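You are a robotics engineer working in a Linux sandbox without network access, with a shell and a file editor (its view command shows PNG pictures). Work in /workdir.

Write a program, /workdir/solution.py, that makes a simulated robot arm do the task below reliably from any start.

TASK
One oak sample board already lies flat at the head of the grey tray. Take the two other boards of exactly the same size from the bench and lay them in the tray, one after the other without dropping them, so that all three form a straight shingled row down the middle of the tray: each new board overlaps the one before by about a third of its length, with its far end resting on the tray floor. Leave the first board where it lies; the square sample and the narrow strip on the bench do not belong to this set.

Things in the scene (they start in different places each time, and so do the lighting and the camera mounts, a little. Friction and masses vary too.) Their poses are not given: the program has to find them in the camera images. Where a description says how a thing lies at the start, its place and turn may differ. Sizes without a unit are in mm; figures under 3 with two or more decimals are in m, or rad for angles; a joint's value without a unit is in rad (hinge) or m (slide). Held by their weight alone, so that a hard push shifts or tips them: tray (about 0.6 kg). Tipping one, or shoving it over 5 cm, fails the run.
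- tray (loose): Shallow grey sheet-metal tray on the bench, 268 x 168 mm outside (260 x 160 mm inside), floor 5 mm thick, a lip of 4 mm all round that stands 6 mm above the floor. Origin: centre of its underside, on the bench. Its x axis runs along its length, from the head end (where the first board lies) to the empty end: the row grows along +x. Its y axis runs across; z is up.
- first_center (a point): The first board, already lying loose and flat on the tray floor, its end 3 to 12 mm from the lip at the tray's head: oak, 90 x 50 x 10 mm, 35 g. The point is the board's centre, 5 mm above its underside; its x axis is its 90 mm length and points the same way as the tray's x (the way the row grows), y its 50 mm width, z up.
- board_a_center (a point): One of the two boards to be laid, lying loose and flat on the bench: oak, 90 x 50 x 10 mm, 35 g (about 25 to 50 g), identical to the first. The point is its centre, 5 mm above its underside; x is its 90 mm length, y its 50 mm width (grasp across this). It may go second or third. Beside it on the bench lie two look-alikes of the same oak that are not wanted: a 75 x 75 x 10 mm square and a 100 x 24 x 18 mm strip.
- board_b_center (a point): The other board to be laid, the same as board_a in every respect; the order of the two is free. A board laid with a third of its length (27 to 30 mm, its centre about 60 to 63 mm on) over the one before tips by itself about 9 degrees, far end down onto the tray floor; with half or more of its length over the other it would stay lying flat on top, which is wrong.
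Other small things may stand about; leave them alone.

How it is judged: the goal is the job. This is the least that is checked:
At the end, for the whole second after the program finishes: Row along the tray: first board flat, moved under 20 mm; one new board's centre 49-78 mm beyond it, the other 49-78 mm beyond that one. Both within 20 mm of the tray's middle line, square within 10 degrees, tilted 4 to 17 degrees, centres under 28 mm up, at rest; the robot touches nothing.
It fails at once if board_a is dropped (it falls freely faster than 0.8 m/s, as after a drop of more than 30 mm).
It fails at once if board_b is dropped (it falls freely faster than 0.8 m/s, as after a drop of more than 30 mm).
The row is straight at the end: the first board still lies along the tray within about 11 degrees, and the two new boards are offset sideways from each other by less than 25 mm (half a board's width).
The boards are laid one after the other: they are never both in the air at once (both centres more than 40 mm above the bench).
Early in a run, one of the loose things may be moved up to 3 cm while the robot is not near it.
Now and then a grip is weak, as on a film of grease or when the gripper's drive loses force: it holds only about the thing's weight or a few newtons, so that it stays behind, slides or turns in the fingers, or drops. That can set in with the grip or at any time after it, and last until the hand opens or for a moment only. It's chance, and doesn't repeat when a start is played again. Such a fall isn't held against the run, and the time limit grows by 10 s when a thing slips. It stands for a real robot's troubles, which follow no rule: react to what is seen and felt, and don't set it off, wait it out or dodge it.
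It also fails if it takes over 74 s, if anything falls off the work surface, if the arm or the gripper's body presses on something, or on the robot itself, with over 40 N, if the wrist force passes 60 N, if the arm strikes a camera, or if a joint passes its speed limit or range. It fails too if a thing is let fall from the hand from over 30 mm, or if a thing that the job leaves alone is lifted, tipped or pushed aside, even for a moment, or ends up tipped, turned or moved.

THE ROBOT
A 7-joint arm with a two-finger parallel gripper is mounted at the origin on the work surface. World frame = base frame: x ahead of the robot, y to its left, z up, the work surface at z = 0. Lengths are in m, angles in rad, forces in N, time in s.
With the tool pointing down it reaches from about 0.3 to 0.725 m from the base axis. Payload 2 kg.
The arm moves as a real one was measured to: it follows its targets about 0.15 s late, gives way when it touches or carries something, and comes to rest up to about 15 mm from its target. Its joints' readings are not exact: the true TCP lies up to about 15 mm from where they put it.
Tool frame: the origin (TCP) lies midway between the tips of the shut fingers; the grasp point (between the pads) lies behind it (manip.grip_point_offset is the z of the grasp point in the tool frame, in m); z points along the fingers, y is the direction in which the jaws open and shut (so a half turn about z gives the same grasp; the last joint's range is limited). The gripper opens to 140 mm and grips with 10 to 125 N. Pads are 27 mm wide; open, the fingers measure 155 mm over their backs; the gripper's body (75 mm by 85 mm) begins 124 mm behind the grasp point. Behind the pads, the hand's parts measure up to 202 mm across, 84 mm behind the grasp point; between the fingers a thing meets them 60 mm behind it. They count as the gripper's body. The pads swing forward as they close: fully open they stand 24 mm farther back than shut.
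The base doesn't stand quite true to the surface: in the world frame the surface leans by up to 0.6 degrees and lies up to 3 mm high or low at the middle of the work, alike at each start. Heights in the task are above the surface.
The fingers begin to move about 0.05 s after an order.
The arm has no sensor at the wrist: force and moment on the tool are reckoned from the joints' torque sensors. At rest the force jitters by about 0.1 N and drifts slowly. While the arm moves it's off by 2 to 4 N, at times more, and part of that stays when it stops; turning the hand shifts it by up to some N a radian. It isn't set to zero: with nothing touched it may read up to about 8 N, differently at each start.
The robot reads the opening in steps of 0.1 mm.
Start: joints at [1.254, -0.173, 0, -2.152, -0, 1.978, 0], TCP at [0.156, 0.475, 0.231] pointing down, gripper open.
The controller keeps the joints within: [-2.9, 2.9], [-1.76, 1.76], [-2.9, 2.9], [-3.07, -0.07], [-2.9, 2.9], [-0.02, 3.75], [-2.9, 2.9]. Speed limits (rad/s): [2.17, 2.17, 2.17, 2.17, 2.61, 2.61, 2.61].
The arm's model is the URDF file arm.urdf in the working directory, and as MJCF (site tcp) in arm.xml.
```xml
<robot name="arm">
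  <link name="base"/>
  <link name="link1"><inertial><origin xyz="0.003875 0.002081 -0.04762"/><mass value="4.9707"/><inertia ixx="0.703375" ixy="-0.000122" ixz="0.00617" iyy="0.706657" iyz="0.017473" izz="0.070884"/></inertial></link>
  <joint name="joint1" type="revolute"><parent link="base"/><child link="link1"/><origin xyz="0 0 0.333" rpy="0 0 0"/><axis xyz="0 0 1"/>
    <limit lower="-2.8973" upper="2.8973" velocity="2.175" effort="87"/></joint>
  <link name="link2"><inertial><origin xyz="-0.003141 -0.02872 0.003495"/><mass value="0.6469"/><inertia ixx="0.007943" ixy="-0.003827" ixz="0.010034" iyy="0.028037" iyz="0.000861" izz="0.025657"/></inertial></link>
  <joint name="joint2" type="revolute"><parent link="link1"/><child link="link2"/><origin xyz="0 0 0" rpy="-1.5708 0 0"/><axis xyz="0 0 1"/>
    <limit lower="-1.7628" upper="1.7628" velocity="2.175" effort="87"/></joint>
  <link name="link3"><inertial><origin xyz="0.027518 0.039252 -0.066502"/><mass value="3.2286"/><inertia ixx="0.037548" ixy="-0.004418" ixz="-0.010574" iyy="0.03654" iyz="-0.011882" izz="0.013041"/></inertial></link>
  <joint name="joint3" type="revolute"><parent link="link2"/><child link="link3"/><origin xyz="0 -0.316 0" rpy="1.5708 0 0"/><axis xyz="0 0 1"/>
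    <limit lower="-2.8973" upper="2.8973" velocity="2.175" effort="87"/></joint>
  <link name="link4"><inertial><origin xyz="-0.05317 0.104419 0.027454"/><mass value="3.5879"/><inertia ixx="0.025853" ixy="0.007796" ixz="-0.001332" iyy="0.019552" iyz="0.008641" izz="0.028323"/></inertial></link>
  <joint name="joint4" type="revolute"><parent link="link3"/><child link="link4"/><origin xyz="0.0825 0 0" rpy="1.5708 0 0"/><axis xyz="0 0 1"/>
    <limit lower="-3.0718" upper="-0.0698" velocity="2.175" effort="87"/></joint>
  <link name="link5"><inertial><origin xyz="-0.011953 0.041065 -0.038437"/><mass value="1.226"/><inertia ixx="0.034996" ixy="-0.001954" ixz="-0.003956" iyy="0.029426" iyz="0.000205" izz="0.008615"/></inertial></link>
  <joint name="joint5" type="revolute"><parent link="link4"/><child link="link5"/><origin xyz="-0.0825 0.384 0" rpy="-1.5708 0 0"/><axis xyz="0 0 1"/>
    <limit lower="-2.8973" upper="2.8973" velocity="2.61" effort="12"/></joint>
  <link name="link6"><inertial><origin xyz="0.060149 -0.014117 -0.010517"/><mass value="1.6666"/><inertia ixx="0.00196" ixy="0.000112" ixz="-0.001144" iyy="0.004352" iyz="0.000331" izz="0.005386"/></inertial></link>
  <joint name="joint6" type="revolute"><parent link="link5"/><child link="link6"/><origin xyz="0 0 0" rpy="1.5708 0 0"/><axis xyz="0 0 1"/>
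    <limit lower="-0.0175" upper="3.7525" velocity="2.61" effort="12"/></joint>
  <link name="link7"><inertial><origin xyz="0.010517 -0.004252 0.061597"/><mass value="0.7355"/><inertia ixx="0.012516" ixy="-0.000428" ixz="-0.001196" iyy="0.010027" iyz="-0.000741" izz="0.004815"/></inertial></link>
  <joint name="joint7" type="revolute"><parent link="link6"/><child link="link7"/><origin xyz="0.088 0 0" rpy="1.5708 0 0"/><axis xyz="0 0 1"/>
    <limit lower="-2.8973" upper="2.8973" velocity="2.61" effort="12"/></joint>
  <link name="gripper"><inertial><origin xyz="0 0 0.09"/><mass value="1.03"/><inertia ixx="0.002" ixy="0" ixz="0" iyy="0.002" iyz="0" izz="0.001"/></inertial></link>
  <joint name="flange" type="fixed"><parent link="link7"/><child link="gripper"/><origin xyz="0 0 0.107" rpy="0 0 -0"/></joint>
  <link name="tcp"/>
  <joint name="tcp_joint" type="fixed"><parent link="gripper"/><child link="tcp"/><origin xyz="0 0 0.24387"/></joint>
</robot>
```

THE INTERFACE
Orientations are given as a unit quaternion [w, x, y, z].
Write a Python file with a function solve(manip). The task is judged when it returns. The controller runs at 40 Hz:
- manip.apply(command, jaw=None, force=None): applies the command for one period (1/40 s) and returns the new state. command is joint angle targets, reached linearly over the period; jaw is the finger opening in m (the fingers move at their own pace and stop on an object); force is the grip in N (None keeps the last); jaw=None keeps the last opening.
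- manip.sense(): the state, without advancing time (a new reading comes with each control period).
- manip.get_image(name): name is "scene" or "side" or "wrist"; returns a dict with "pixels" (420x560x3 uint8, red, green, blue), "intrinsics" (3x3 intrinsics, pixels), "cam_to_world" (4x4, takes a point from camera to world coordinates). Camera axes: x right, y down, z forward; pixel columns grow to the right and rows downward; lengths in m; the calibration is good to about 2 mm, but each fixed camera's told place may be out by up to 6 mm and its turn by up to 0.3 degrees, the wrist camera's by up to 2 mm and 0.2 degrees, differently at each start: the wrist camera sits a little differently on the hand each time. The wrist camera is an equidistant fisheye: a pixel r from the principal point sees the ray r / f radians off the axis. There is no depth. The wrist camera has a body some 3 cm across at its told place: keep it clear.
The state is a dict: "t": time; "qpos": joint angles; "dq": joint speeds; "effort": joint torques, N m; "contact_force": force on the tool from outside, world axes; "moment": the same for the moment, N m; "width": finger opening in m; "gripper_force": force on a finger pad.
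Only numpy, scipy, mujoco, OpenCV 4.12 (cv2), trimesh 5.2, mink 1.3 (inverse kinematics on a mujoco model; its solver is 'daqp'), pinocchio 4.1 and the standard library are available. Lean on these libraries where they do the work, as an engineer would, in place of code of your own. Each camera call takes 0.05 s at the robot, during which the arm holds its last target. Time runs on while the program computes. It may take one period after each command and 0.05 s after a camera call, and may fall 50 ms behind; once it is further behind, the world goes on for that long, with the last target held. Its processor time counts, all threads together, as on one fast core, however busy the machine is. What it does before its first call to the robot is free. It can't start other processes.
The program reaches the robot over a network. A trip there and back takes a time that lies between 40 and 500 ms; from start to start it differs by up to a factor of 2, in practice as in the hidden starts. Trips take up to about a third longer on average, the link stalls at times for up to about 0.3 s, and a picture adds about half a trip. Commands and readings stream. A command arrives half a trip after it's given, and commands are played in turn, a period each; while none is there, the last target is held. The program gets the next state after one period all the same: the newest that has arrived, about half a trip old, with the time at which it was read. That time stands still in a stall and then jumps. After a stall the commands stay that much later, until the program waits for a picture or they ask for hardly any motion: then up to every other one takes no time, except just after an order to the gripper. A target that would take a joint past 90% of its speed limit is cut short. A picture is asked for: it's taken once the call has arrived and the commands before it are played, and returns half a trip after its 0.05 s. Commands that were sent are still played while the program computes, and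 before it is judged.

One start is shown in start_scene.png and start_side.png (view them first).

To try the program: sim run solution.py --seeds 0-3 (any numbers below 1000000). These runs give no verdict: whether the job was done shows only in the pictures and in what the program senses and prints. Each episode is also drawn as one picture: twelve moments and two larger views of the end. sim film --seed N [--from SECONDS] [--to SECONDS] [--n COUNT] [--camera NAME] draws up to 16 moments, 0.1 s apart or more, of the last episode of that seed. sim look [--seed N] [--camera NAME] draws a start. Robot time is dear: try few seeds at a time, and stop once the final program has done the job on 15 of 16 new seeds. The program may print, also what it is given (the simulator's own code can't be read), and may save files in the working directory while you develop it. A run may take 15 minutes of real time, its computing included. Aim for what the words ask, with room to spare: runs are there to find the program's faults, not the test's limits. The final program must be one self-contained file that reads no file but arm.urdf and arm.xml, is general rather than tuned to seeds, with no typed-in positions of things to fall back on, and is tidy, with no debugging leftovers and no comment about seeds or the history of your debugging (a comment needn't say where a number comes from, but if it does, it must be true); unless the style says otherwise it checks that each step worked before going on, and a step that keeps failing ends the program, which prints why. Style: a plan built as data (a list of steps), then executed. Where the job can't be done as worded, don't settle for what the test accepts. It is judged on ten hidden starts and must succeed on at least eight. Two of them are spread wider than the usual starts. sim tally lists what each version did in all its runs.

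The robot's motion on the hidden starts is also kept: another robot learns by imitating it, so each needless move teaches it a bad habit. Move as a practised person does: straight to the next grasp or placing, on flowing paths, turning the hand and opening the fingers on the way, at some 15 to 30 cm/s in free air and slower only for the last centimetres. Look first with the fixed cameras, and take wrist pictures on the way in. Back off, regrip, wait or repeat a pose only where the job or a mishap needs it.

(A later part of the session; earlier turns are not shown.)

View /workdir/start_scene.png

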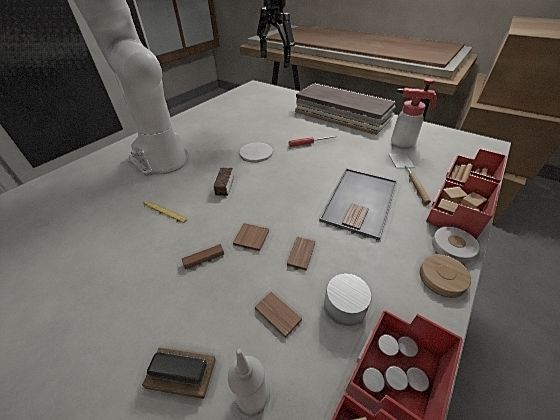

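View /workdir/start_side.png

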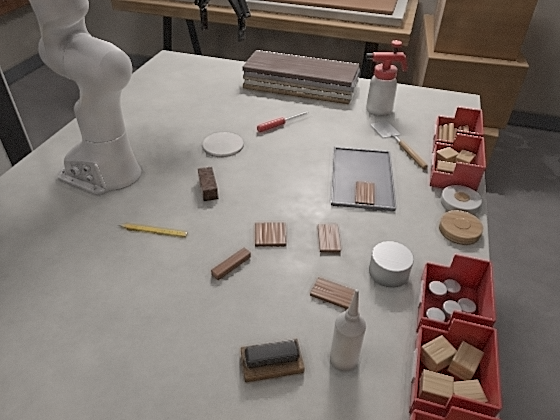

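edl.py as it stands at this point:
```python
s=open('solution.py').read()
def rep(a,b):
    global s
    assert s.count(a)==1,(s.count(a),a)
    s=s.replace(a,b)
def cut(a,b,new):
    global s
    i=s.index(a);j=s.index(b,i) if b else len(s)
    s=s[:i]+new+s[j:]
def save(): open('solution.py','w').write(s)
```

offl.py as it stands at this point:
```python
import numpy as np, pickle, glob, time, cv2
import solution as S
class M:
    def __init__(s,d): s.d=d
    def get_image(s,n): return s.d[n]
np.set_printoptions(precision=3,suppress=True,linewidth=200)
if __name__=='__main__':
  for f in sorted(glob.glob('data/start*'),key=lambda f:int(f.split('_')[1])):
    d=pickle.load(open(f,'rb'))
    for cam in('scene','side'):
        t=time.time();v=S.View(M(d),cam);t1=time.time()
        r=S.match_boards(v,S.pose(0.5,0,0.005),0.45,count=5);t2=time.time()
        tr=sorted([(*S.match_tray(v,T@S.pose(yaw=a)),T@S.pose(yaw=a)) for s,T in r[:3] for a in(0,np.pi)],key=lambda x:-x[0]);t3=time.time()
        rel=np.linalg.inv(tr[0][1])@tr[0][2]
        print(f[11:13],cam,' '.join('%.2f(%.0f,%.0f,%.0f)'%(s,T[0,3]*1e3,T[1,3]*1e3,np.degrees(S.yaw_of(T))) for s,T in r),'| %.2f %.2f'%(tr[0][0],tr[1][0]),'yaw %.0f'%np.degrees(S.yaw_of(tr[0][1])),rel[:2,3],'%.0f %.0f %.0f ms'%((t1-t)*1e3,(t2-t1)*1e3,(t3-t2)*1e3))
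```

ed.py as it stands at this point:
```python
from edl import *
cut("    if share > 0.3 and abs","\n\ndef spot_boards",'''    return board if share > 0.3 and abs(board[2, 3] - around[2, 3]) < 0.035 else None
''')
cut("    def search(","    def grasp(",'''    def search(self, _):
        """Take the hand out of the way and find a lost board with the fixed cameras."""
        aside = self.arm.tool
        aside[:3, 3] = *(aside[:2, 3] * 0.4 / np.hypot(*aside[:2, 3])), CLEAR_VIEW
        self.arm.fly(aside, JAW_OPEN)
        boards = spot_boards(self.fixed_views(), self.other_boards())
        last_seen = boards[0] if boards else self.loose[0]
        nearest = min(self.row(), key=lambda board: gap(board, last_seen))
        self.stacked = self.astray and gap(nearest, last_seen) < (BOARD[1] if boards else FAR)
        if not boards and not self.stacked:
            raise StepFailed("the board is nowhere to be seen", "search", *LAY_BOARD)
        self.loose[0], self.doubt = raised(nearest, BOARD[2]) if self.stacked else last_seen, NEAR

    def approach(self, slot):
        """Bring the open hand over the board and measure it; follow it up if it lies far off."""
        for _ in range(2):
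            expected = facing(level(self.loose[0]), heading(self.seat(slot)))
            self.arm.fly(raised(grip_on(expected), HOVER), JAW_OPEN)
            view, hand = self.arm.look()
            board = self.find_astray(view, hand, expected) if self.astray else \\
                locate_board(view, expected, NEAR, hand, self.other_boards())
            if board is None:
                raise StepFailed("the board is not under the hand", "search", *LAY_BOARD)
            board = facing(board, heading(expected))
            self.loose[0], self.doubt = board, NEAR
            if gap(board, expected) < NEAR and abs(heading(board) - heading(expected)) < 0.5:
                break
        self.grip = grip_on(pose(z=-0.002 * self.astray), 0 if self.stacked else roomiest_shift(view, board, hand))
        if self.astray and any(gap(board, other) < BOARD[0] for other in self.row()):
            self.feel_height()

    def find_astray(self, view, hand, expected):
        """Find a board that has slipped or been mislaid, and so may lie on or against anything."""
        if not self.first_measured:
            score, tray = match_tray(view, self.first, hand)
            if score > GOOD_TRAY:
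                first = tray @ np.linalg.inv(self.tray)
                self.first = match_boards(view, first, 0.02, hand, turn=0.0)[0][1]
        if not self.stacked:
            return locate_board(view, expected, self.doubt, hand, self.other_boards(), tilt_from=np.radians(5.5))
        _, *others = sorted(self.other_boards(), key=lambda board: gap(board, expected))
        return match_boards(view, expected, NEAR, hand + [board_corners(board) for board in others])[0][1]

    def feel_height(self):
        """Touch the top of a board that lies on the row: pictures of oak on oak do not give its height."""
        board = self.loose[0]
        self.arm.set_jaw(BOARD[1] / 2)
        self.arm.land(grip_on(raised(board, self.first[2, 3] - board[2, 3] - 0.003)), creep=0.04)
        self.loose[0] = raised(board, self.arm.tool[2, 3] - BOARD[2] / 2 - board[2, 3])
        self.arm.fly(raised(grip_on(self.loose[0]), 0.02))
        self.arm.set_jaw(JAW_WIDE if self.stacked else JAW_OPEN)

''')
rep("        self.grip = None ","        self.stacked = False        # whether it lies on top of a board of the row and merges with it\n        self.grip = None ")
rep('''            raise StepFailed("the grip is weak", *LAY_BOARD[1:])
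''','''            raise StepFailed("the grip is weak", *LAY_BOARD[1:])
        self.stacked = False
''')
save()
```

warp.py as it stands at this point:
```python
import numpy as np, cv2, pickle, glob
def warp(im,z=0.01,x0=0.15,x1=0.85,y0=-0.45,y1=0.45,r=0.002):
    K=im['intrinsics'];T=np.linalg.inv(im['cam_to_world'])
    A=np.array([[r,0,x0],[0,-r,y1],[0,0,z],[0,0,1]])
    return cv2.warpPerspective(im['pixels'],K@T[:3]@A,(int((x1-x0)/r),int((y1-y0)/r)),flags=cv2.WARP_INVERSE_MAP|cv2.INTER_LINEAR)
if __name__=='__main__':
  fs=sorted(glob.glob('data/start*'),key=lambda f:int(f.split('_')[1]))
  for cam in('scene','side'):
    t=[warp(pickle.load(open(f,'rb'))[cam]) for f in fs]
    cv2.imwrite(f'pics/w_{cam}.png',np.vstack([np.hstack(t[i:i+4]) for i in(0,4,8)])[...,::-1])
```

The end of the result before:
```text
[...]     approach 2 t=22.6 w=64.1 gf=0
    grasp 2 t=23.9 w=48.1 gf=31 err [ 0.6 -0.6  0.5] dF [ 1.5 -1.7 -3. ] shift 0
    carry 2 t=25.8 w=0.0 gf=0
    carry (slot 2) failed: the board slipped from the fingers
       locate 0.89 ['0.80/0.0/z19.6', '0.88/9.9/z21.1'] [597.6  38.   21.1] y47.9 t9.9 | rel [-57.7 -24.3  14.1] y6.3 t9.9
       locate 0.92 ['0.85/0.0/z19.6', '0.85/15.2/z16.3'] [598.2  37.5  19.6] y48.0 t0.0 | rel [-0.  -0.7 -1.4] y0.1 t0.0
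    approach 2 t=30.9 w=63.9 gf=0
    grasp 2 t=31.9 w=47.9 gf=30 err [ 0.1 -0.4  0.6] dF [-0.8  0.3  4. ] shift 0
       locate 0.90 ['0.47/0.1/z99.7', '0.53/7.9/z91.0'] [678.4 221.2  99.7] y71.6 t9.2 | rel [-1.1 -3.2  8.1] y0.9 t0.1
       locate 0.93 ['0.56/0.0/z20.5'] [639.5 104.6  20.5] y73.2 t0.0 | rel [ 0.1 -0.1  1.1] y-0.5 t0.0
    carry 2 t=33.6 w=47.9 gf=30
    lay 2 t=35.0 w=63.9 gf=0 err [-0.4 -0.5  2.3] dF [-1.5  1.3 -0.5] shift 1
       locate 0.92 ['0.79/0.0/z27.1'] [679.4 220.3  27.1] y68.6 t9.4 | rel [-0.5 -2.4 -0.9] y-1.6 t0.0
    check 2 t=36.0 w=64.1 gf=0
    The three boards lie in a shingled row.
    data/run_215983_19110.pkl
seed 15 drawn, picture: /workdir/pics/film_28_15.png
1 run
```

```bash
cd /workdir; cat solution.py; awk 'length>120' solution.py | wc -l
```

View /workdir/pics/film_28_15.png

```text
"""Lay two oak boards after the first one in the tray, as a straight shingled row.

The fixed cameras find the tray and the boards. A wrist picture before each grasp and each
laying measures them relative to the hand, and one after each laying checks the row.
The job is a list of steps (see make_plan); a step that fails names the steps that mend it.
Poses are 4x4 matrices; units are m, rad, N and s.
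"""
from collections import Counter, namedtuple
from itertools import product

import cv2
import mink
import mujoco
import numpy as np
from scipy.interpolate import BPoly
from scipy.ndimage import gaussian_filter1d
from scipy.optimize import least_squares
from scipy.spatial.transform import Rotation

cv2.setNumThreads(1)

# The things
BOARD = np.array([0.090, 0.050, 0.010])
TRAY_RIM = np.array([0.264, 0.164])         # along the middle of the lip
TRAY_FLOOR = 0.005
FIRST_TO_TRAY = 0.078                       # first board's centre to the tray's, along the row
PITCH = 0.0615                              # centre to centre along the row
SLOPE = np.arcsin(BOARD[2] / PITCH)
SEAT_RISE = BOARD[0] / 2 * np.sin(SLOPE)    # a laid board's centre above the first's

# The hand
JAW_OPEN, JAW_WIDE = 0.064, 0.080
GRIP_FORCE = 30.0
PAD_WIDTH, PAD_THICKNESS = 0.027, 0.0075
TIP_DEPTH = 0.001                           # TCP below a board's measured centre: the tips just clear the bench
FLIP = np.diag([1.0, -1.0, -1.0, 1.0])      # between a z-up frame and the z-down tool

# The motion
DT = 1 / 40
CRUISE, CREEP = 0.27, 0.05                  # in free air, and over the last centimetres
ACCELERATION, TURN_RATE = 0.9, 1.7
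REACH = (0.28, 0.78)                        # boards are looked for this far from the base axis
HOVER = 0.065                               # height above a grasp or laying for the wrist picture
CARRY_HEIGHT, CLEAR_VIEW = 0.085, 0.22
PRESS = 0.0035                              # a board is sent this far below its measured seat, so that it touches
TOUCH_FORCE = 12.0

# The arm's servo as fitted to recorded moves: joint and flange springs, dampers, dry friction
JOINT_SPRING = np.diag([40.0, 30, 50, 25, 35, 25, 10])
JOINT_DAMPER = np.diag([4.0, 6, 5, 5, 3, 2, 1])
FLANGE_SPRING = np.diag([750.0] * 3 + [15.0] * 3)
FLANGE_DAMPER = np.diag([37.0] * 3 + [2.0] * 3)
FRICTION = np.array([0.6, 1.25, 0.7, 0.9, 0.8, 0.9, 0.48])
UNCARRIED_WEIGHT = 2.8

WARMTH_NOISE = 4.0
GOOD_MATCH, GOOD_TRAY = 0.72, 0.3
NEAR, FAR = 0.055, 0.12
MAX_TRIES = 6


class StepFailed(Exception):
    """A step did not work. `remedy` lists the actions to take up before going on."""

    def __init__(self, why, *remedy):
        super().__init__(why)
        self.remedy = remedy


# ---------------------------------------------------------------- geometry

def pose(x=0.0, y=0.0, z=0.0, yaw=0.0, pitch=0.0):
    T = np.eye(4)
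    T[:3, :3] = Rotation.from_euler("ZY", [yaw, pitch]).as_matrix()
    T[:3, 3] = x, y, z
    return T


def raised(T, height):
    return pose(z=height) @ T


def apply(T, points):
    return points @ T[:3, :3].T + T[:3, 3]


def yaw_of(T):
    return np.arctan2(T[1, 0], T[0, 0])


def tilt_of(T):
    return np.arccos(min(1.0, abs(T[2, 2])))


def level(T):
    return pose(*T[:3, 3], yaw=yaw_of(T))


def wrap(angle, period=2 * np.pi):
    return (angle + period / 2) % period - period / 2


def gap(A, B):
    """Horizontal distance between two poses."""
    return np.linalg.norm(A[:2, 3] - B[:2, 3])


def corners(low, high):
    return np.array(list(product(*zip(low, high))))


def board_corners(T):
    half = BOARD / 2 + [0.003, 0.003, 0]
    return apply(T, corners(-half, half))


def hand_corners(tool, width):
    """Convex lumps that cover the fingers, their links and the palm."""
    half = width / 2
    lumps = [corners((-0.002, -0.08, -0.16), (0.04, 0.08, -0.135))]
    for side in (np.array([1, 1, 1]), np.array([1, -1, 1])):
        lumps.append(side * corners((-0.015, half - 0.001, -0.07), (0.015, half + 0.009, 0.001)))
        lumps.append(side * np.vstack([corners((-0.014, half - 0.003, -0.07), (0.014, half + 0.032, -0.055)),
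                                       corners((-0.002, 0.006, -0.14), (0.02, 0.07, -0.135))]))
    return [apply(tool, lump) for lump in lumps]


# ---------------------------------------------------------------- vision

class View:
    """One picture, as maps of brightness (`shade`) and of red over blue (`warmth`), which shows oak."""

    def __init__(self, manip, camera):
        shot = manip.get_image(camera)
        self.fisheye = camera == "wrist"
        self.K, self.camera = shot["intrinsics"], shot["cam_to_world"]
        self.from_world = np.linalg.inv(self.camera)
        rgb = shot["pixels"].astype(np.float32)
        sample = rgb[::6, ::6].reshape(-1, 3) + 1
        white = np.median(sample / sample.mean(axis=1, keepdims=True), axis=0)
        red, green, blue = cv2.split(cv2.GaussianBlur(rgb, (0, 0), 0.7) / white)
        self.shade = np.log(green + 20)
        too_red = np.maximum(red - green - 0.8 * np.maximum(red - blue, 0) - WARMTH_NOISE, 0)
        self.warmth = np.maximum(red - blue - 6 * too_red, np.minimum(red - blue, 0))

    def project(self, points):
        p = apply(self.from_world, points)
        if self.fisheye:
            radius = np.hypot(p[..., 0], p[..., 1]) + 1e-12
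            scale = np.arctan2(radius, p[..., 2]) / radius
        else:
            scale = 1 / p[..., 2]
        return p[..., :2] * scale[..., None] * np.diag(self.K)[:2] + self.K[:2, 2]

    def clear_of(self, lumps):
        """Map that is 0 where one of the convex lumps is seen and 1 elsewhere."""
        clear = np.ones_like(self.warmth)
        for lump in lumps:
            cv2.fillConvexPoly(clear, cv2.convexHull(np.round(self.project(lump)).astype(np.int32)), 0)
        return clear

    def plan(self, image, frame, half_size, cell):
        """The image laid out on the xy plane of `frame`: rows along y, columns along x."""
        nx, ny = (np.array(half_size) / cell).astype(int)
        x, y = np.meshgrid(np.arange(-nx, nx + 1) * cell, np.arange(-ny, ny + 1) * cell)
        return read(image, self.project(apply(frame, np.dstack([x, y, 0 * x]))))


def read(image, pixels):
    return cv2.remap(image, pixels.astype(np.float32), None, cv2.INTER_LINEAR)


def turned(plan, angle):
    """The plan as seen in a frame turned by `angle` about its centre, and the map back to it."""
    rows, cols = plan.shape[:2]
    back = cv2.getRotationMatrix2D(((cols - 1) / 2, (rows - 1) / 2), -np.degrees(angle), 1)
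    return cv2.warpAffine(plan, back, (cols, rows), flags=cv2.INTER_LINEAR | cv2.WARP_INVERSE_MAP), back


def match_boards(view, around, radius, hidden=(), turn=np.pi / 2, count=1):
    """Best (score, pose) matches of a board within `radius` and `turn` of the pose `around`.

    The score is the correlation of warmth with the board's shape, leaving out the `hidden` lumps.
    """
    cell, length, width, border = 0.0029, 31, 17, 4
    top = around @ pose(z=BOARD[2] / 2)
    warmth, clear = (view.plan(image, top, [radius + 0.07] * 2, cell) for image in (view.warmth, view.clear_of(hidden)))
    layers = np.dstack([clear, clear * warmth, clear * warmth ** 2])
    middle = len(layers) // 2
    found = []
    for angle in np.arange(-turn, turn + 1e-6, np.radians(7.5)):
        image, back = turned(layers, angle)
        area_in, sum_in, _ = cv2.split(cv2.boxFilter(image, -1, (length, width), normalize=False))
        area, total, squares = cv2.split(cv2.boxFilter(image, -1, (length + 2 * border, width + 2 * border), normalize=False))
        share = area_in / (area + 1)
        scatter = np.maximum(squares - total ** 2 / (area + 1), 0) + length * width * WARMTH_NOISE ** 2
        score = (sum_in - share * total) / np.sqrt((area_in * (1 - share) + 10) * scatter)
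        score *= cv2.circle(np.zeros_like(score), (middle, middle), int(radius / cell), 1, -1)
        for _ in range(count):
            _, best, _, at = cv2.minMaxLoc(score)
            cv2.circle(score, at, width, 0, -1)
            found.append((best, *(back @ [*at, 1] - middle) * cell, angle))
    kept = []
    for score, x, y, angle in sorted(found, reverse=True):
        if len(kept) < count and all(np.hypot(x - k[1], y - k[2]) > 0.045 for k in kept):
            kept.append((score, x, y, angle))
    return [(score, around @ pose(x, y, yaw=angle)) for score, x, y, angle in kept]


def outline(T, eye):
    """Points on a board's outline as seen from `eye`, and their outward directions (board frame)."""
    eye = apply(np.linalg.inv(T), eye)
    points, outward = [], []
    for axis, sign in product((0, 1), (-1, 1)):
        reach = BOARD[1 - axis] / 2 - 0.004
        edge = np.zeros((24, 3))
        edge[:, 1 - axis] = np.linspace(-reach, reach, len(edge))
        edge[:, axis] = sign * BOARD[axis] / 2
        edge[:, 2] = -BOARD[2] / 2 if sign * eye[axis] > BOARD[axis] / 2 else BOARD[2] / 2
        points.append(edge)
        outward.append(np.tile(sign * np.eye(3)[axis], (len(edge), 1)))
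    return np.vstack(points), np.vstack(outward)


def steepest(slope, offsets):
    """Where each row of `slope` peaks, to a fraction of a step."""
    near_peak = abs(offsets - offsets[slope.argmax(axis=1), None]) <= 2
    weight = np.maximum(slope - 0.3 * slope.max(axis=1, keepdims=True), 0) * near_peak
    return weight @ offsets / (weight.sum(axis=1) + 1e-9)


def fit_board(view, guess, hidden=(), beneath=(), tilt=0.003):
    """Fit a board's outline to the picture; `tilt` is how far the guess may be out of plane.

    An edge is a fall in warmth, or, at an end seen against a board `beneath`, a step in shade.
    Returns the pose and the share of the whole outline that lies on an edge.
    """
    clear, bare = view.clear_of(hidden), view.clear_of(beneath)
    spread = np.array([0.02, 0.02, 0.015, tilt, tilt, 0.3])

    def moved(step):
        T = np.eye(4)
        T[:3, :3] = Rotation.from_rotvec(step[3:] * spread[3:]).as_matrix()
        T[:3, 3] = step[:3] * spread[:3]
        return guess @ T

    step = np.zeros(6)
    for reach in (10, 6, 3):
        T = moved(step)
        points, outward = outline(T, view.camera[:3, 3])
        pixels = view.project(apply(T, points))
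        along = view.project(apply(T, points + 1e-3 * np.cross([0, 0, 1], outward))) - pixels
        normals = along[:, ::-1] * [-1, 1] / np.linalg.norm(along, axis=1, keepdims=True)

        def across(image, offsets):
            return read(image, pixels[:, None] + offsets[..., None] * normals[:, None])

        offsets = np.arange(-reach, reach + 0.1, 0.5)
        warm_edge = steepest(-np.gradient(across(view.warmth, offsets), axis=1), offsets)
        flanks = warm_edge[:, None] + [-3, 3]
        inner, outer = across(view.warmth, flanks).T
        on_bare = across(bare, flanks).min(axis=1) > 0.99
        warm = on_bare & (inner - outer > 2 * WARMTH_NOISE) & (outer < 0.6 * inner)
        shade_step = abs(np.gradient(across(view.shade, offsets), axis=1))
        shaded = ~on_bare & (outward[:, 0] != 0) & (shade_step.max(axis=1) > 0.008)
        edge = np.where(warm, warm_edge, steepest(shade_step, offsets))
        points[shaded, 2] = BOARD[2] / 2        # a step in shade is the top face's edge
        seen = (warm | shaded) & (across(clear, edge[:, None] + [-3, 3]).min(axis=1) > 0.99)

        def misfit(step):
            return (((view.project(apply(moved(step), points)) - pixels) * normals).sum(axis=1) - edge)[seen]

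        step = least_squares(lambda s: np.r_[misfit(s), 0.7 * s], step, loss="soft_l1",
                             f_scale=0.1 * reach, max_nfev=8).x
    return moved(step), np.sum(abs(misfit(step)) < 1.0) / len(points)


def is_same(A, B):
    """Whether two sightings are of one board."""
    return gap(A, B) < 0.035 and abs(wrap(yaw_of(A) - yaw_of(B), np.pi)) < np.radians(15)


def locate_board(view, around, radius, hidden, others=(), turn=np.pi / 2, tilt_from=None):
    """The pose of the board near `around` in a wrist picture, or None if there is none.

    `others` are the poses of known boards, which it may lie on. It is taken to lie in the plane
    of `around`, unless it is seen to lean by over `tilt_from`.
    """
    beneath = [board_corners(board) for board in others]
    score, guess = match_boards(view, around, radius, hidden + beneath, turn)[0]
    board, share = fit_board(view, guess, hidden, beneath)
    if score < GOOD_MATCH and share < 0.65:
        return None
    if tilt_from:
        tilted, tilted_share = fit_board(view, guess, hidden, beneath, tilt=0.15)
        if tilt_of(np.linalg.inv(guess) @ tilted) > tilt_from and tilted_share > share:
            board, share = tilted, tilted_share
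    return board if share > 0.3 and abs(board[2, 3] - around[2, 3]) < 0.035 else None


def spot_boards(views, others=()):
    """Poses of the boards, besides `others`, that the fixed cameras see; the surest first."""
    hidden = [board_corners(board) for board in others]
    sightings = [(score, board) for view in views
                 for score, board in match_boards(view, pose(0.5, 0, BOARD[2] / 2), 0.48, hidden, count=7)
                 if REACH[0] < np.hypot(*board[:2, 3]) < REACH[1]]
    boards = []
    for score, board in sorted(sightings, key=lambda sighting: -sighting[0]):
        if score > GOOD_MATCH and not any(is_same(board, other) for other in [*others, *boards]):
            boards.append(board)
    return boards


def match_tray(view, first, hidden=()):
    """Best (score, pose) of the tray's rim, given that the board `first` lies at its head."""
    cell = 0.002
    around = first @ pose(FIRST_TO_TRAY)
    shade, clear = (view.plan(image, around, (0.17, 0.14), cell) for image in (view.shade, view.clear_of(hidden)))
    clear = cv2.erode(clear, np.ones((5, 5)))
    slopes = [np.clip(cv2.Sobel(shade, -1, *order), -2, 2) * clear for order in ((1, 0), (0, 1))]
    layers = np.dstack([*slopes, clear])
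    half = np.round(TRAY_RIM / 2 / cell).astype(int)
    matches = []
    for angle in np.radians(np.arange(-12, 12.1, 0.75)):
        image = turned(layers, angle)[0]
        sharpness, score, shift = 0.0, 0.0, []
        for axis, slack in enumerate((12, 18)):
            band = image.swapaxes(0, axis)
            across, along = np.array(band.shape[:2]) // 2
            sums = band[across - half[1 - axis]:across + half[1 - axis]].sum(axis=0)
            profile = abs(sums[:, axis]) / (sums[:, 2] + 15)
            rims = along + np.arange(-slack, slack + 1) + np.array([[-1], [1]]) * half[axis]
            sharpness += np.sum(profile[rims] ** 2 * sums[rims, 2])
            pair = (gaussian_filter1d(profile, 1.5)[rims] ** 0.5).mean(axis=0) ** 2
            score += pair.max() * TRAY_RIM[1 - axis] / TRAY_RIM.sum()
            shift.append((pair.argmax() - slack) * cell)
        matches.append((sharpness, score, angle, *shift))
    _, score, angle, x, y = max(matches)
    return score, around @ pose(yaw=angle) @ pose(x, y)


def roomiest_shift(view, board, hidden):
< truncated lines 343-427 >
...    self.trim = np.zeros(7)                 # torque that the servo model is found to lack

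    def tool_at(self, q):
        self.kinematics.update(q)
        return self.kinematics.get_transform_frame_to_world("tcp", "site").as_matrix()

    @property
    def tool(self):
        """The tool's pose by the latest joint readings."""
        return self.tool_at(self.state["qpos"])

    def joints_for(self, tool, q):
        self.kinematics.update(q)
        self.reach.set_target(mink.SE3.from_matrix(tool))
        for _ in range(2):
            step = mink.solve_ik(self.kinematics, [self.reach, self.elbow], 1.0, "daqp", damping=1e-6)
            self.kinematics.integrate_inplace(step, 1.0)
        return self.kinematics.q

    def servo(self, q, speed, acceleration):
        """The servo's stiffness at q, and the torque it has to give for this motion."""
        self.kinematics.update(q)
        data, J, inertial = self.kinematics.data, np.zeros((6, 7)), np.zeros(7)
        mujoco.mj_jacBody(self.model, data, J[:3], J[3:], self.model.body("gripper").id)
        mujoco.mj_makeM(self.model, data)
        mujoco.mj_mulM(self.model, data, inertial, acceleration)
        torque = (JOINT_DAMPER + J.T @ FLANGE_DAMPER @ J) @ speed + inertial
        torque += FRICTION * self.sliding + UNCARRIED_WEIGHT * J[2]
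        return JOINT_SPRING + J.T @ FLANGE_SPRING @ J, torque

    def send(self, speed=np.zeros(7), acceleration=np.zeros(7), jaw=None):
        stiffness, torque = self.servo(self.q, speed, acceleration)
        self.state = self.manip.apply(self.q + np.linalg.solve(stiffness, torque + self.trim), jaw, GRIP_FORCE)

    def move(self, goal, jaw=None, stop_if=None, braking=8, **shape):
        """Move to `goal`. If stop_if(state) comes true, stop within `braking` periods and return False."""
        path = Path(self.tool_at(self.q), goal, **shape)
        tick, rate, stopping, ahead = 0.0, 1.0, False, self.q
        while tick < path.ticks and rate > 0:
            tick += rate
            behind, self.q = self.q, ahead
            ahead = self.joints_for(path.at(tick), self.q)
            self.sliding = np.clip(self.sliding + np.clip((ahead - self.q) / 5e-4, -0.5, 0.5), -1, 1)
            self.send((ahead - behind) / (2 * DT), (ahead - 2 * self.q + behind) / DT ** 2, jaw)
            stopping = stopping or bool(stop_if and stop_if(self.state))
            rate -= stopping / braking
        self.send()
        return not stopping

    def fly(self, goal, jaw=None):
        """Move through free air, rising first if the goal is higher."""
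        self.move(goal, jaw, lift=0.8 * max(goal[2, 3] - self.tool[2, 3], 0))

    def land(self, goal, creep=0.015, stop_if=lambda state: False):
        """Come down on `goal`, or on what the hand meets before it. True if it was stopped early."""
        free = self.state["contact_force"]

        def force(state):
            return np.linalg.norm(state["contact_force"] - free)

        for _ in range(MAX_TRIES):
            if self.move(goal, creep=creep, braking=2, stop_if=lambda state: force(state) > TOUCH_FORCE or stop_if(state)):
                return False
            for _ in range(8):                  # a real touch is still felt at rest
                self.send()
            if force(self.state) > TOUCH_FORCE / 3 or stop_if(self.state):
                break
        return True

    def set_jaw(self, jaw):
        """Open or close the fingers and wait until they have done so."""
        before, widths = self.state["width"], []
        for _ in range(60):
            self.send(jaw=jaw)
            widths.append((self.state["t"], self.state["width"]))
            now, width = widths[-1]
            recent = [w for t, w in widths if t >= now - 0.06]
            moved = abs(width - before) > 0.002 or abs(width - jaw) < 0.002
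            if moved and len({t for t, _ in widths[-3:]}) > 2 and np.ptp(recent) < 0.0005:
                break

    def look(self):
        """A wrist picture and the lumps of the hand in it. Also takes up what the arm is off by."""
        view = View(self.manip, "wrist")
        self.state = self.manip.sense()
        stiffness = self.servo(self.q, np.zeros(7), np.zeros(7))[0]
        self.trim += stiffness @ (self.q - self.state["qpos"])
        self.q = self.state["qpos"].copy()
        return view, hand_corners(self.tool, self.state["width"])


# ---------------------------------------------------------------- the job

def is_empty(state):
    return state["width"] < BOARD[1] - 0.008


def grip_on(board, shift=0.0):
    return board @ pose(shift, 0, -TIP_DEPTH) @ FLIP


class Job:
    """What is known of the scene, and the steps. Each step takes the slot in the row (1 or 2)."""

    def __init__(self, manip):
        self.manip, self.arm = manip, Arm(manip)
        self.first = None           # the first board
        self.first_measured = False  # whether the wrist camera has seen it yet
        self.tray = None            # the tray, in the first board's frame
        self.laid = []              # the boards laid so far, in the first board's frame
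        self.loose = []             # the boards still to lay; loose[0] is being worked on
        self.doubt = NEAR           # how far loose[0] may be from where it is thought to be
        self.astray = False         # whether loose[0] has slipped or been mislaid, and so may lean on something
        self.stacked = False        # whether it lies on top of a board of the row and merges with it
        self.grip = None            # the tool, in the frame of the board it takes or holds

    def row(self):
        return [self.first] + [self.first @ board for board in self.laid]

    def other_boards(self):
        return self.row() + self.loose[1:]

    def seat(self, slot):
        """Where the board of this slot belongs: the row runs from the first board onto the middle line."""
        tray = self.first @ self.tray
        first, last = (np.linalg.inv(tray) @ self.row()[i] for i in (0, -1))
        return tray @ pose(last[0, 3] + PITCH, first[1, 3] * (1 - slot / 2), SEAT_RISE, pitch=SLOPE)

    def laying_pose(self, slot):
        seat = self.seat(slot)
        return facing(seat, heading(seat)) @ self.grip

    def fixed_views(self):
        return [View(self.manip, camera) for camera in ("scene", "side")]

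    def measure_first(self, view, hidden):
        """Update the first board's pose from a wrist picture; False if it cannot be made out."""
        hidden = hidden + [board_corners(board) for board in self.row()[1:]]
        first = locate_board(view, self.first, 0.055, hidden, turn=np.radians(15))
        if first is not None:
            self.first, self.first_measured = first, True
        return first is not None

    def survey(self, _):
        """Find the tray and the three boards with the fixed cameras."""
        views = self.fixed_views()
        boards = spot_boards(views)[:3]
        if len(boards) < 3:
            raise StepFailed("the fixed cameras do not show three boards", "survey")
        for view in views:
            score, tray, i = max(((*match_tray(view, board @ pose(yaw=turn)), i)
                                  for i, board in enumerate(boards) for turn in (0, np.pi)), key=lambda match: match[0])
            if score > GOOD_TRAY:
                break
        else:
            raise StepFailed("none of the boards lies at the head of a tray", "survey")
        first = pose(*boards.pop(i)[:2, 3], TRAY_FLOOR + BOARD[2] / 2, yaw_of(tray))
        self.first = match_boards(view, first, 0.03, turn=0.0)[0][1]
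        self.tray = np.linalg.inv(self.first) @ match_tray(view, self.first)[1]
        self.loose = sorted(boards, key=lambda board: gap(board, tray))

    def search(self, _):
        """Take the hand out of the way and find a lost board with the fixed cameras."""
        aside = self.arm.tool
        aside[:3, 3] = *(aside[:2, 3] * 0.4 / np.hypot(*aside[:2, 3])), CLEAR_VIEW
        self.arm.fly(aside, JAW_OPEN)
        boards = spot_boards(self.fixed_views(), self.other_boards())
        last_seen = boards[0] if boards else self.loose[0]
        nearest = min(self.row(), key=lambda board: gap(board, last_seen))
        self.stacked = self.astray and gap(nearest, last_seen) < (BOARD[1] if boards else FAR)
        if not boards and not self.stacked:
            raise StepFailed("the board is nowhere to be seen", "search", *LAY_BOARD)
        self.loose[0], self.doubt = raised(nearest, BOARD[2]) if self.stacked else last_seen, NEAR

    def approach(self, slot):
        """Bring the open hand over the board and measure it; follow it up if it lies far off."""
        for _ in range(2):
            expected = facing(level(self.loose[0]), heading(self.seat(slot)))
            self.arm.fly(raised(grip_on(expected), HOVER), JAW_OPEN)
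            view, hand = self.arm.look()
            board = self.find_astray(view, hand, expected) if self.astray else \
                locate_board(view, expected, NEAR, hand, self.other_boards())
            if board is None:
                raise StepFailed("the board is not under the hand", "search", *LAY_BOARD)
            board = facing(board, heading(expected))
            self.loose[0], self.doubt = board, NEAR
            if gap(board, expected) < NEAR and abs(heading(board) - heading(expected)) < 0.5:
                break
        self.grip = grip_on(pose(z=-0.002 * self.astray), 0 if self.stacked else roomiest_shift(view, board, hand))
        if self.astray and any(gap(board, other) < BOARD[0] for other in self.row()):
            self.feel_height()

    def find_astray(self, view, hand, expected):
        """Find a board that has slipped or been mislaid, and so may lie on or against anything."""
        if not self.first_measured:
            score, tray = match_tray(view, self.first, hand)
            if score > GOOD_TRAY:
                first = tray @ np.linalg.inv(self.tray)
                self.first = match_boards(view, first, 0.02, hand, turn=0.0)[0][1]
        if not self.stacked:
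            return locate_board(view, expected, self.doubt, hand, self.other_boards(), tilt_from=np.radians(5.5))
        _, *others = sorted(self.other_boards(), key=lambda board: gap(board, expected))
        return match_boards(view, expected, NEAR, hand + [board_corners(board) for board in others])[0][1]

    def feel_height(self):
        """Touch the top of a board that lies on the row: pictures of oak on oak do not give its height."""
        board = self.loose[0]
        self.arm.set_jaw(BOARD[1] / 2)
        self.arm.land(grip_on(raised(board, self.first[2, 3] - board[2, 3] - 0.003)), creep=0.04)
        self.loose[0] = raised(board, self.arm.tool[2, 3] - BOARD[2] / 2 - board[2, 3])
        self.arm.fly(raised(grip_on(self.loose[0]), 0.02))
        self.arm.set_jaw(JAW_WIDE if self.stacked else JAW_OPEN)

    def grasp(self, _):
        """Come down astride the board and close on it."""
        goal = self.loose[0] @ self.grip
        touched = self.arm.land(goal)
        if touched and self.arm.tool[2, 3] - goal[2, 3] > 0.008:
            raise StepFailed("a finger came down on something", *LAY_BOARD)
        self.arm.set_jaw(0.0)
        state = self.arm.state
        if abs(state["width"] - BOARD[1]) > 0.004:
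            self.arm.set_jaw(JAW_OPEN)
            raise StepFailed("the fingers did not close on the board's width", *LAY_BOARD)
        if state["gripper_force"] < GRIP_FORCE / 3:
            self.arm.set_jaw(JAW_OPEN)
            raise StepFailed("the grip is weak", *LAY_BOARD[1:])
        self.stacked = False

    def carry(self, slot):
        """Carry the board over its seat; measure the row, the tray and the board in the hand."""
        lost_at = []

        def slipped(state):
            if is_empty(state):
                lost_at.append(self.arm.tool)
            return bool(lost_at)

        lift = max(CARRY_HEIGHT - self.arm.tool[2, 3], 0.02)
        if self.arm.move(raised(self.laying_pose(slot), HOVER), lift=lift, stop_if=slipped):
            view, hand = self.arm.look()
        if slipped(self.arm.state):
            self.loose[0] = pose(*lost_at[0][:2, 3], self.loose[0][2, 3], yaw_of(lost_at[0]))
            self.doubt, self.astray = FAR, True
            raise StepFailed("the board slipped from the fingers", *LAY_BOARD)

        tool = self.arm.tool
        held = tool @ np.linalg.inv(self.grip)
        found = locate_board(view, held, 0.02, hand, self.row(), turn=0.0, tilt_from=np.radians(10))
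        if found is not None:
            held, self.grip = found, np.linalg.inv(found) @ tool
        hidden = hand + [board_corners(held)]
        if not self.measure_first(view, hidden):
            raise StepFailed("the first board cannot be made out", *LAY_BOARD[2:])
        if not self.laid:
            score, tray = match_tray(view, self.first, hidden + [board_corners(self.first)])
            if score > GOOD_TRAY:
                self.tray = np.linalg.inv(self.first) @ tray

    def lay(self, slot):
        """Set the board down on its seat and let go."""
        self.arm.land(raised(self.laying_pose(slot), -PRESS), stop_if=is_empty)
        self.arm.set_jaw(JAW_OPEN)
        if self.arm.state["width"] < BOARD[1] + 0.005:
            raise StepFailed("the fingers did not open", *LAY_BOARD[3:])

    def check(self, slot):
        """Rise from the board and see that it lies on its seat."""
        seat = self.seat(slot)
        self.arm.fly(raised(facing(seat, heading(seat)) @ FLIP, HOVER), JAW_OPEN)
        view, hand = self.arm.look()
        board = locate_board(view, seat, FAR, hand, self.other_boards())
        self.astray = True
        if board is None:
            raise StepFailed("the board is not in the row", "search", *LAY_BOARD)
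        self.loose[0] = board
        if gap(board, seat) > 0.009 or abs(wrap(yaw_of(board) - yaw_of(seat))) > np.radians(5):
            raise StepFailed("the board lies off its seat", *LAY_BOARD)
        self.laid.append(np.linalg.inv(self.first) @ self.loose.pop(0))
        self.astray = False


Step = namedtuple("Step", "action slot")
LAY_BOARD = ("approach", "grasp", "carry", "lay", "check")


def make_plan():
    return [Step("survey", 0)] + [Step(action, slot) for slot in (1, 2) for action in LAY_BOARD]


def solve(manip):
    job, plan, failures = Job(manip), make_plan(), Counter()
    while plan:
        step = plan.pop(0)
        try:
            getattr(job, step.action)(step.slot)
        except StepFailed as failure:
            failures[step] += 1
            print(f"{step.action} (slot {step.slot}) failed: {failure}")
            if not failure.remedy or failures[step] >= MAX_TRIES:
                print("Giving up.")
                return
            later = [other for other in plan if other.slot != step.slot]
            plan = [Step(action, step.slot) for action in failure.remedy] + later
    print("The three boards lie in a shingled row.")
2
```

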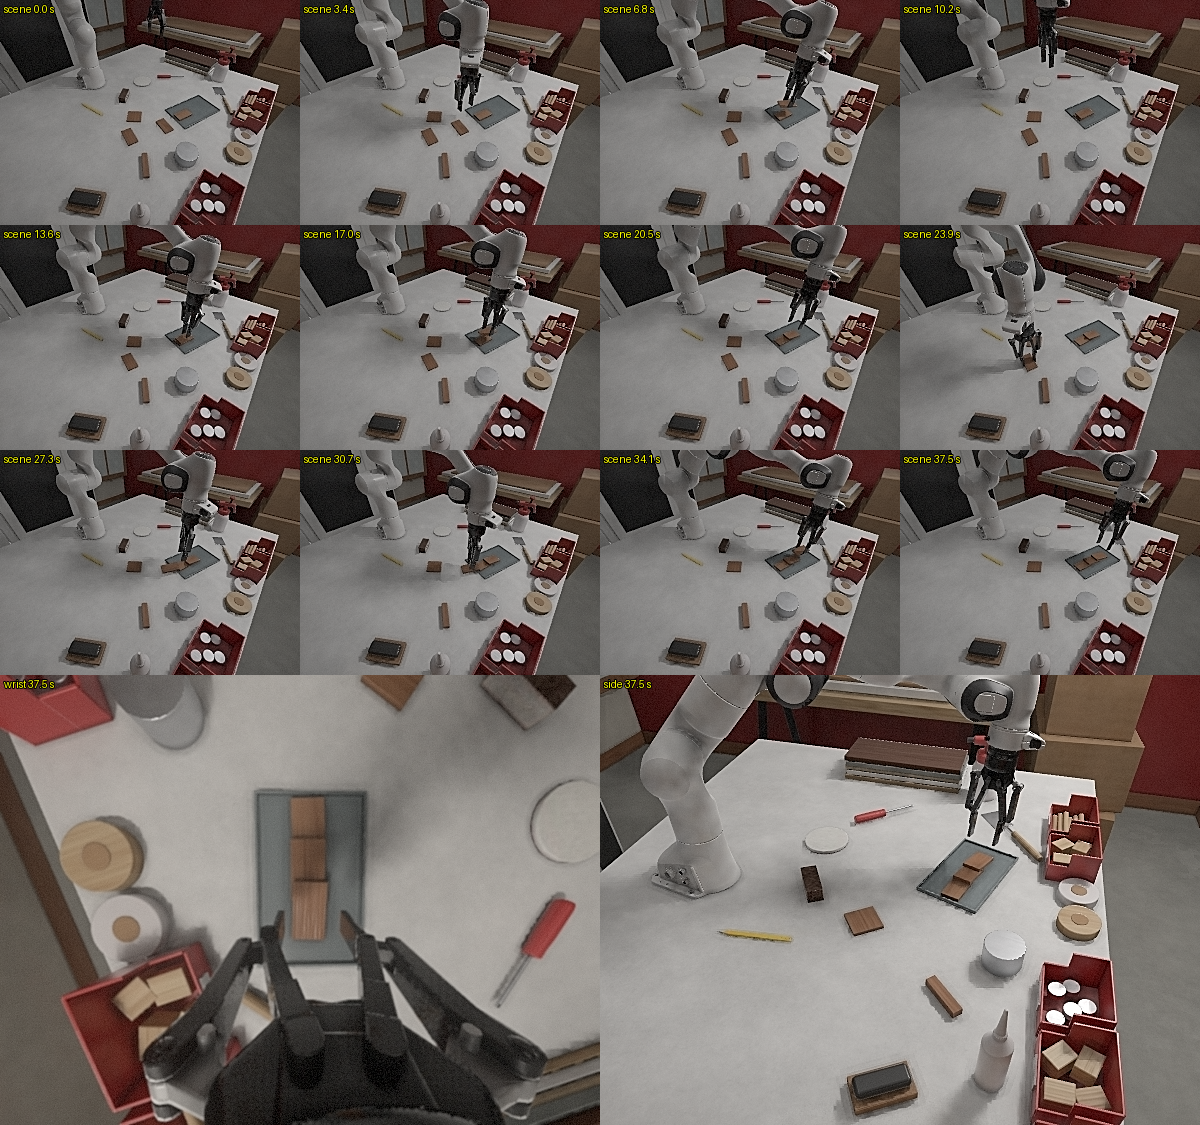

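```bash
cd /workdir; cat > ed.py <<'E'
from edl import *
import edl,re
cut("# The things","class StepFailed",'''# The things
BOARD = np.array([0.090, 0.050, 0.010])
TRAY_RIM = np.array([0.264, 0.164])         # along the middle of the lip
TRAY_FLOOR = 0.005
FIRST_TO_TRAY = 0.078                       # first board's centre to the tray's, along the row
PITCH = 0.0615                              # centre to centre along the row
SLOPE = np.arcsin(BOARD[2] / PITCH)
SEAT_RISE = BOARD[0] / 2 * np.sin(SLOPE)    # a laid board's centre above the first's
SEAT_SLACK, SEAT_SKEW = 0.009, np.radians(5)

# The hand
JAW_OPEN, JAW_WIDE = 0.064, 0.080
GRIP_FORCE = 30.0
PAD_WIDTH, PAD_THICKNESS = 0.027, 0.0075
TIP_DEPTH = 0.001                           # TCP below a board's measured centre: the tips just clear the bench
FLIP = np.diag([1.0, -1.0, -1.0, 1.0])      # between a z-up frame and the z-down tool

# The motion
DT = 1 / 40
CRUISE, CREEP = 0.27, 0.05                  # speeds in free air, and over the last LANDING
ACCELERATION, TURN_RATE = 0.9, 1.7
LANDING = 0.015
HOVER = 0.065                               # height above a grasp or laying for the wrist picture
CARRY_HEIGHT = 0.085
ASIDE_RADIUS, ASIDE_HEIGHT = 0.4, 0.22      # where the hand hides little from the fixed cameras
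PRESS = 0.0035                              # a board is sent this far below its seat, so that it touches
TOUCH_FORCE = 12.0

# A model of the arm's servo that matches recorded moves: springs, dampers and dry friction
JOINT_SPRING = np.diag([40.0, 30, 50, 25, 35, 25, 10])
JOINT_DAMPER = np.diag([4.0, 6, 5, 5, 3, 2, 1])
FLANGE_SPRING = np.diag([750.0] * 3 + [15.0] * 3)
FLANGE_DAMPER = np.diag([37.0] * 3 + [2.0] * 3)
FRICTION = np.array([0.6, 1.25, 0.7, 0.9, 0.8, 0.9, 0.48])
UNCARRIED_WEIGHT = 2.8                      # load at the flange that the servo does not make up for

# The looking
REACH = (0.28, 0.78)                        # boards are looked for this far from the base axis
NEAR, FAR = 0.055, 0.12                     # search radii: for a board seen before, for one that fell
WARMTH_NOISE = 4.0                          # in pixel values
GOOD_MATCH, GOOD_TRAY = 0.72, 0.3           # least scores of match_boards and match_tray

MAX_TRIES = 6


''')
edl.s=re.sub(r'(?<![.\w])apply\(','transform(',edl.s)
edl.s=edl.s.replace('def turned(plan','def turn_plan(plan').replace('turned(layers','turn_plan(layers')
rep('''def board_corners(T):
''','''def board_corners(T):
    """A convex lump that covers a board, with a small margin."""
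''')
rep('''    warmth, clear = (view.plan(image, top, [radius + 0.07] * 2, cell) for image in (view.warmth, view.clear_of(hidden)))
''','''    warmth, clear = (view.plan(image, top, [radius + 0.07] * 2, cell)
                     for image in (view.warmth, view.clear_of(hidden)))
''')
rep("cell, length, width, border = 0.0029, 31, 17, 4","cell = 0.0029\n    inner, outer = (31, 17), (39, 25)           # in cells: the board, and the board with a border")
rep("(length, width), normalize","inner, normalize")
rep("(length + 2 * border, width + 2 * border), normalize","outer, normalize")
rep("length * width * WARMTH_NOISE","np.prod(inner) * WARMTH_NOISE")
rep("cv2.circle(score, at, width, 0, -1)","cv2.circle(score, at, inner[1], 0, -1)")
rep("pose(0.5, 0, BOARD[2] / 2), 0.48, hidden","pose(np.mean(REACH), 0, BOARD[2] / 2), 0.5, hidden")
cut("    def land(","# ---------------------------------------------------------------- the job",'''    def land(self, goal, creep=LANDING, stop_if=lambda state: False):
        """Come down on `goal`, or on what the hand meets before it. True if it was stopped early."""
        free = self.state["contact_force"]

        def stop(state, force=TOUCH_FORCE):
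            return np.linalg.norm(state["contact_force"] - free) > force or stop_if(state)

        for _ in range(MAX_TRIES):
            if self.move(goal, creep=creep, braking=2, stop_if=stop):
                return False
            for _ in range(8):                  # a real touch is still felt at rest
                self.send()
            if stop(self.state, TOUCH_FORCE / 3):
                break
        return True

    def set_jaw(self, jaw):
        """Open or close the fingers and wait until they have done so."""
        before, readings = self.state["width"], {}
        for _ in range(60):
            self.send(jaw=jaw)
            width = readings[self.state["t"]] = self.state["width"]
            recent = list(readings.values())[-3:]
            obeyed = abs(width - before) > 0.002 or abs(width - jaw) < 0.002
            if obeyed and len(recent) == 3 and np.ptp(recent) < 0.0005:
                break

    def look(self):
        """A wrist picture and the lumps of the hand in it. Also takes up what the arm is off by."""
        view = View(self.manip, "wrist")
        self.state = self.manip.sense()
        for _ in range(20):                     # after a stall the reading may be from before the stop
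            if np.abs(self.state["dq"]).max() < 0.08:
                break
            self.send()
        stiffness = self.servo(self.q, np.zeros(7), np.zeros(7))[0]
        self.trim += stiffness @ (self.q - self.state["qpos"])
        self.q = self.state["qpos"].copy()
        return view, hand_corners(self.tool, self.state["width"])


''')
cut("        self.first = None ","    def row(",'''        self.first = None               # the first board
        self.first_measured = False     # whether the wrist camera has seen it yet
        self.tray = None                # the tray, in the first board's frame
        self.laid = []                  # the boards laid so far, in the first board's frame
        self.loose = []                 # the boards still to lay; loose[0] is being worked on
        self.doubt = NEAR               # how far that one may be from where it is thought to be
        self.astray = False             # whether it has slipped or been mislaid
        self.stacked = False            # whether it lies on top of a board of the row and merges with it
        self.grip = None                # the tool, in the frame of the board it takes or holds
        self.grip_seen = False          # whether a picture has confirmed that

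''')
rep("self.first, 0.055, hidden","self.first, NEAR, hidden")
rep("* 0.4 / np.hypot(*aside[:2, 3])), CLEAR_VIEW","* ASIDE_RADIUS / np.hypot(*aside[:2, 3])), ASIDE_HEIGHT")
rep('''            board = self.find_astray(view, hand, expected) if self.astray else \\
                locate_board(view, expected, NEAR, hand, self.other_boards())
''','''            if self.astray:
                board = self.find_astray(view, hand, expected)
            else:
                board = locate_board(view, expected, NEAR, hand, self.other_boards())
''')
rep('''        self.grip = grip_on(pose(z=-0.002 * self.astray), 0 if self.stacked else roomiest_shift(view, board, hand))
''','''        shift = 0.0 if self.stacked else roomiest_shift(view, board, hand)
        self.grip = grip_on(pose(shift, 0, -0.002 if self.astray else 0))
''')
rep('''def grip_on(board, shift=0.0):
    return board @ pose(shift, 0, -TIP_DEPTH) @ FLIP''','''def grip_on(board):
    return board @ pose(z=-TIP_DEPTH) @ FLIP''')
rep('''        if found is not None:
            held, self.grip''','''        self.grip_seen = found is not None
        if self.grip_seen:
            held, self.grip''')
rep("        self.arm.land(raised(self.laying_pose(slot), -PRESS), stop_if=is_empty)","        goal = raised(self.laying_pose(slot), -PRESS)\n        self.arm.land(goal, creep=LANDING if self.grip_seen else HOVER, stop_if=is_empty)")
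rep("> 0.009 or abs(wrap(yaw_of(board) - yaw_of(seat))) > np.radians(5):","> SEAT_SLACK or abs(wrap(yaw_of(board) - yaw_of(seat))) > SEAT_SKEW:")
rep('''        self.laid.append(np.linalg.inv(self.first) @ self.loose.pop(0))
        self.astray = False
''','''        self.laid.append(np.linalg.inv(self.first) @ self.loose.pop(0))
        self.astray = False
        before, now = (np.linalg.inv(self.first @ self.tray) @ T for T in self.row()[-2:])
        print(f"Board {slot + 1} lies {1000 * (now[0, 3] - before[0, 3]):.0f} mm on, "
              f"{1000 * now[1, 3]:+.0f} mm off the middle line, turned {np.degrees(yaw_of(now)):+.1f} degrees.")
''')
rep('''RETAKE''','') if False else None
rep('raise StepFailed("the grip is weak", *LAY_BOARD[1:])','raise StepFailed("the grip is weak", *onward_from("grasp"))')
rep('*LAY_BOARD[2:]','*onward_from("carry")')
rep('*LAY_BOARD[3:]','*onward_from("lay")')
rep('''Step = namedtuple("Step", "action slot")
LAY_BOARD = ("approach", "grasp", "carry", "lay", "check")

''','''# ---------------------------------------------------------------- the plan

Step = namedtuple("Step", "action slot")
LAY_BOARD = ("approach", "grasp", "carry", "lay", "check")


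def onward_from(action):
    return LAY_BOARD[LAY_BOARD.index(action):]

''')
save()
E
python ed.py; awk 'length>120' solution.py; python - <<'E'
from offl import *
for f in sorted(glob.glob('data/start*')):
    d=pickle.load(open(f,'rb'));print(len(S.spot_boards([S.View(M(d),c) for c in('scene','side')])),end=' ')
m=[]
for f in sorted(glob.glob('data/run*'))[-6:]:
    m+=[abs(st['dq']).max() for k,n,im,st in pickle.load(open(f,'rb'))['ims'] if n=='wrist']
print(np.percentile(m,[50,90,100]))
E
sim run solution.py --seeds 100-103
```

```text
3 3 3 3 3 3 3 3 3 4 3 3 [0.006 0.02  0.061]
seed 100: ran (21.07 s, 0.48 s of it while the program computed)
  peaks (forces smoothed over 0.04 s; joint_speed as a share of its limit): {'wrist_N': 7.95, 'joint_speed': 0.5}
  printed:
    Board 2 lies 61 mm on, +2 mm off the middle line, turned -0.8 degrees.
    Board 3 lies 57 mm on, -2 mm off the middle line, turned -1.0 degrees.
    The three boards lie in a shingled row.
seed 101: ran (20.11 s, 0.46 s of it while the program computed)
  peaks (forces smoothed over 0.04 s; joint_speed as a share of its limit): {'wrist_N': 6.27, 'joint_speed': 0.52}
  printed:
    Board 2 lies 59 mm on, +2 mm off the middle line, turned -0.1 degrees.
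    Board 3 lies 59 mm on, -1 mm off the middle line, turned -1.1 degrees.
    The three boards lie in a shingled row.
seed 102: ran (22.71 s, 0.46 s of it while the program computed)
  peaks (forces smoothed over 0.04 s; joint_speed as a share of its limit): {'wrist_N': 10.86, 'joint_speed': 0.36}
  printed:
    Board 2 lies 60 mm on, -1 mm off the middle line, turned -0.4 degrees.
    Board 3 lies 60 mm on, -2 mm off the middle line, turned -0.7 degrees.
    The three boards lie in a shingled row.
seed 103: ran (21.39 s, 0.52 s of it while the program computed)
  peaks (forces smoothed over 0.04 s; joint_speed as a share of its limit): {'wrist_N': 8.46, 'joint_speed': 0.34}
  printed:
    Board 2 lies 61 mm on, -4 mm off the middle line, turned +0.4 degrees.
    Board 3 lies 60 mm on, -1 mm off the middle line, turned +0.7 degrees.
    The three boards lie in a shingled row.
seed 100 drawn, picture: /workdir/pics/film_32_100.png
seed 101 drawn, picture: /workdir/pics/film_32_101.png
seed 102 drawn, picture: /workdir/pics/film_32_102.png
seed 103 drawn, picture: /workdir/pics/film_32_103.png
4 run
```

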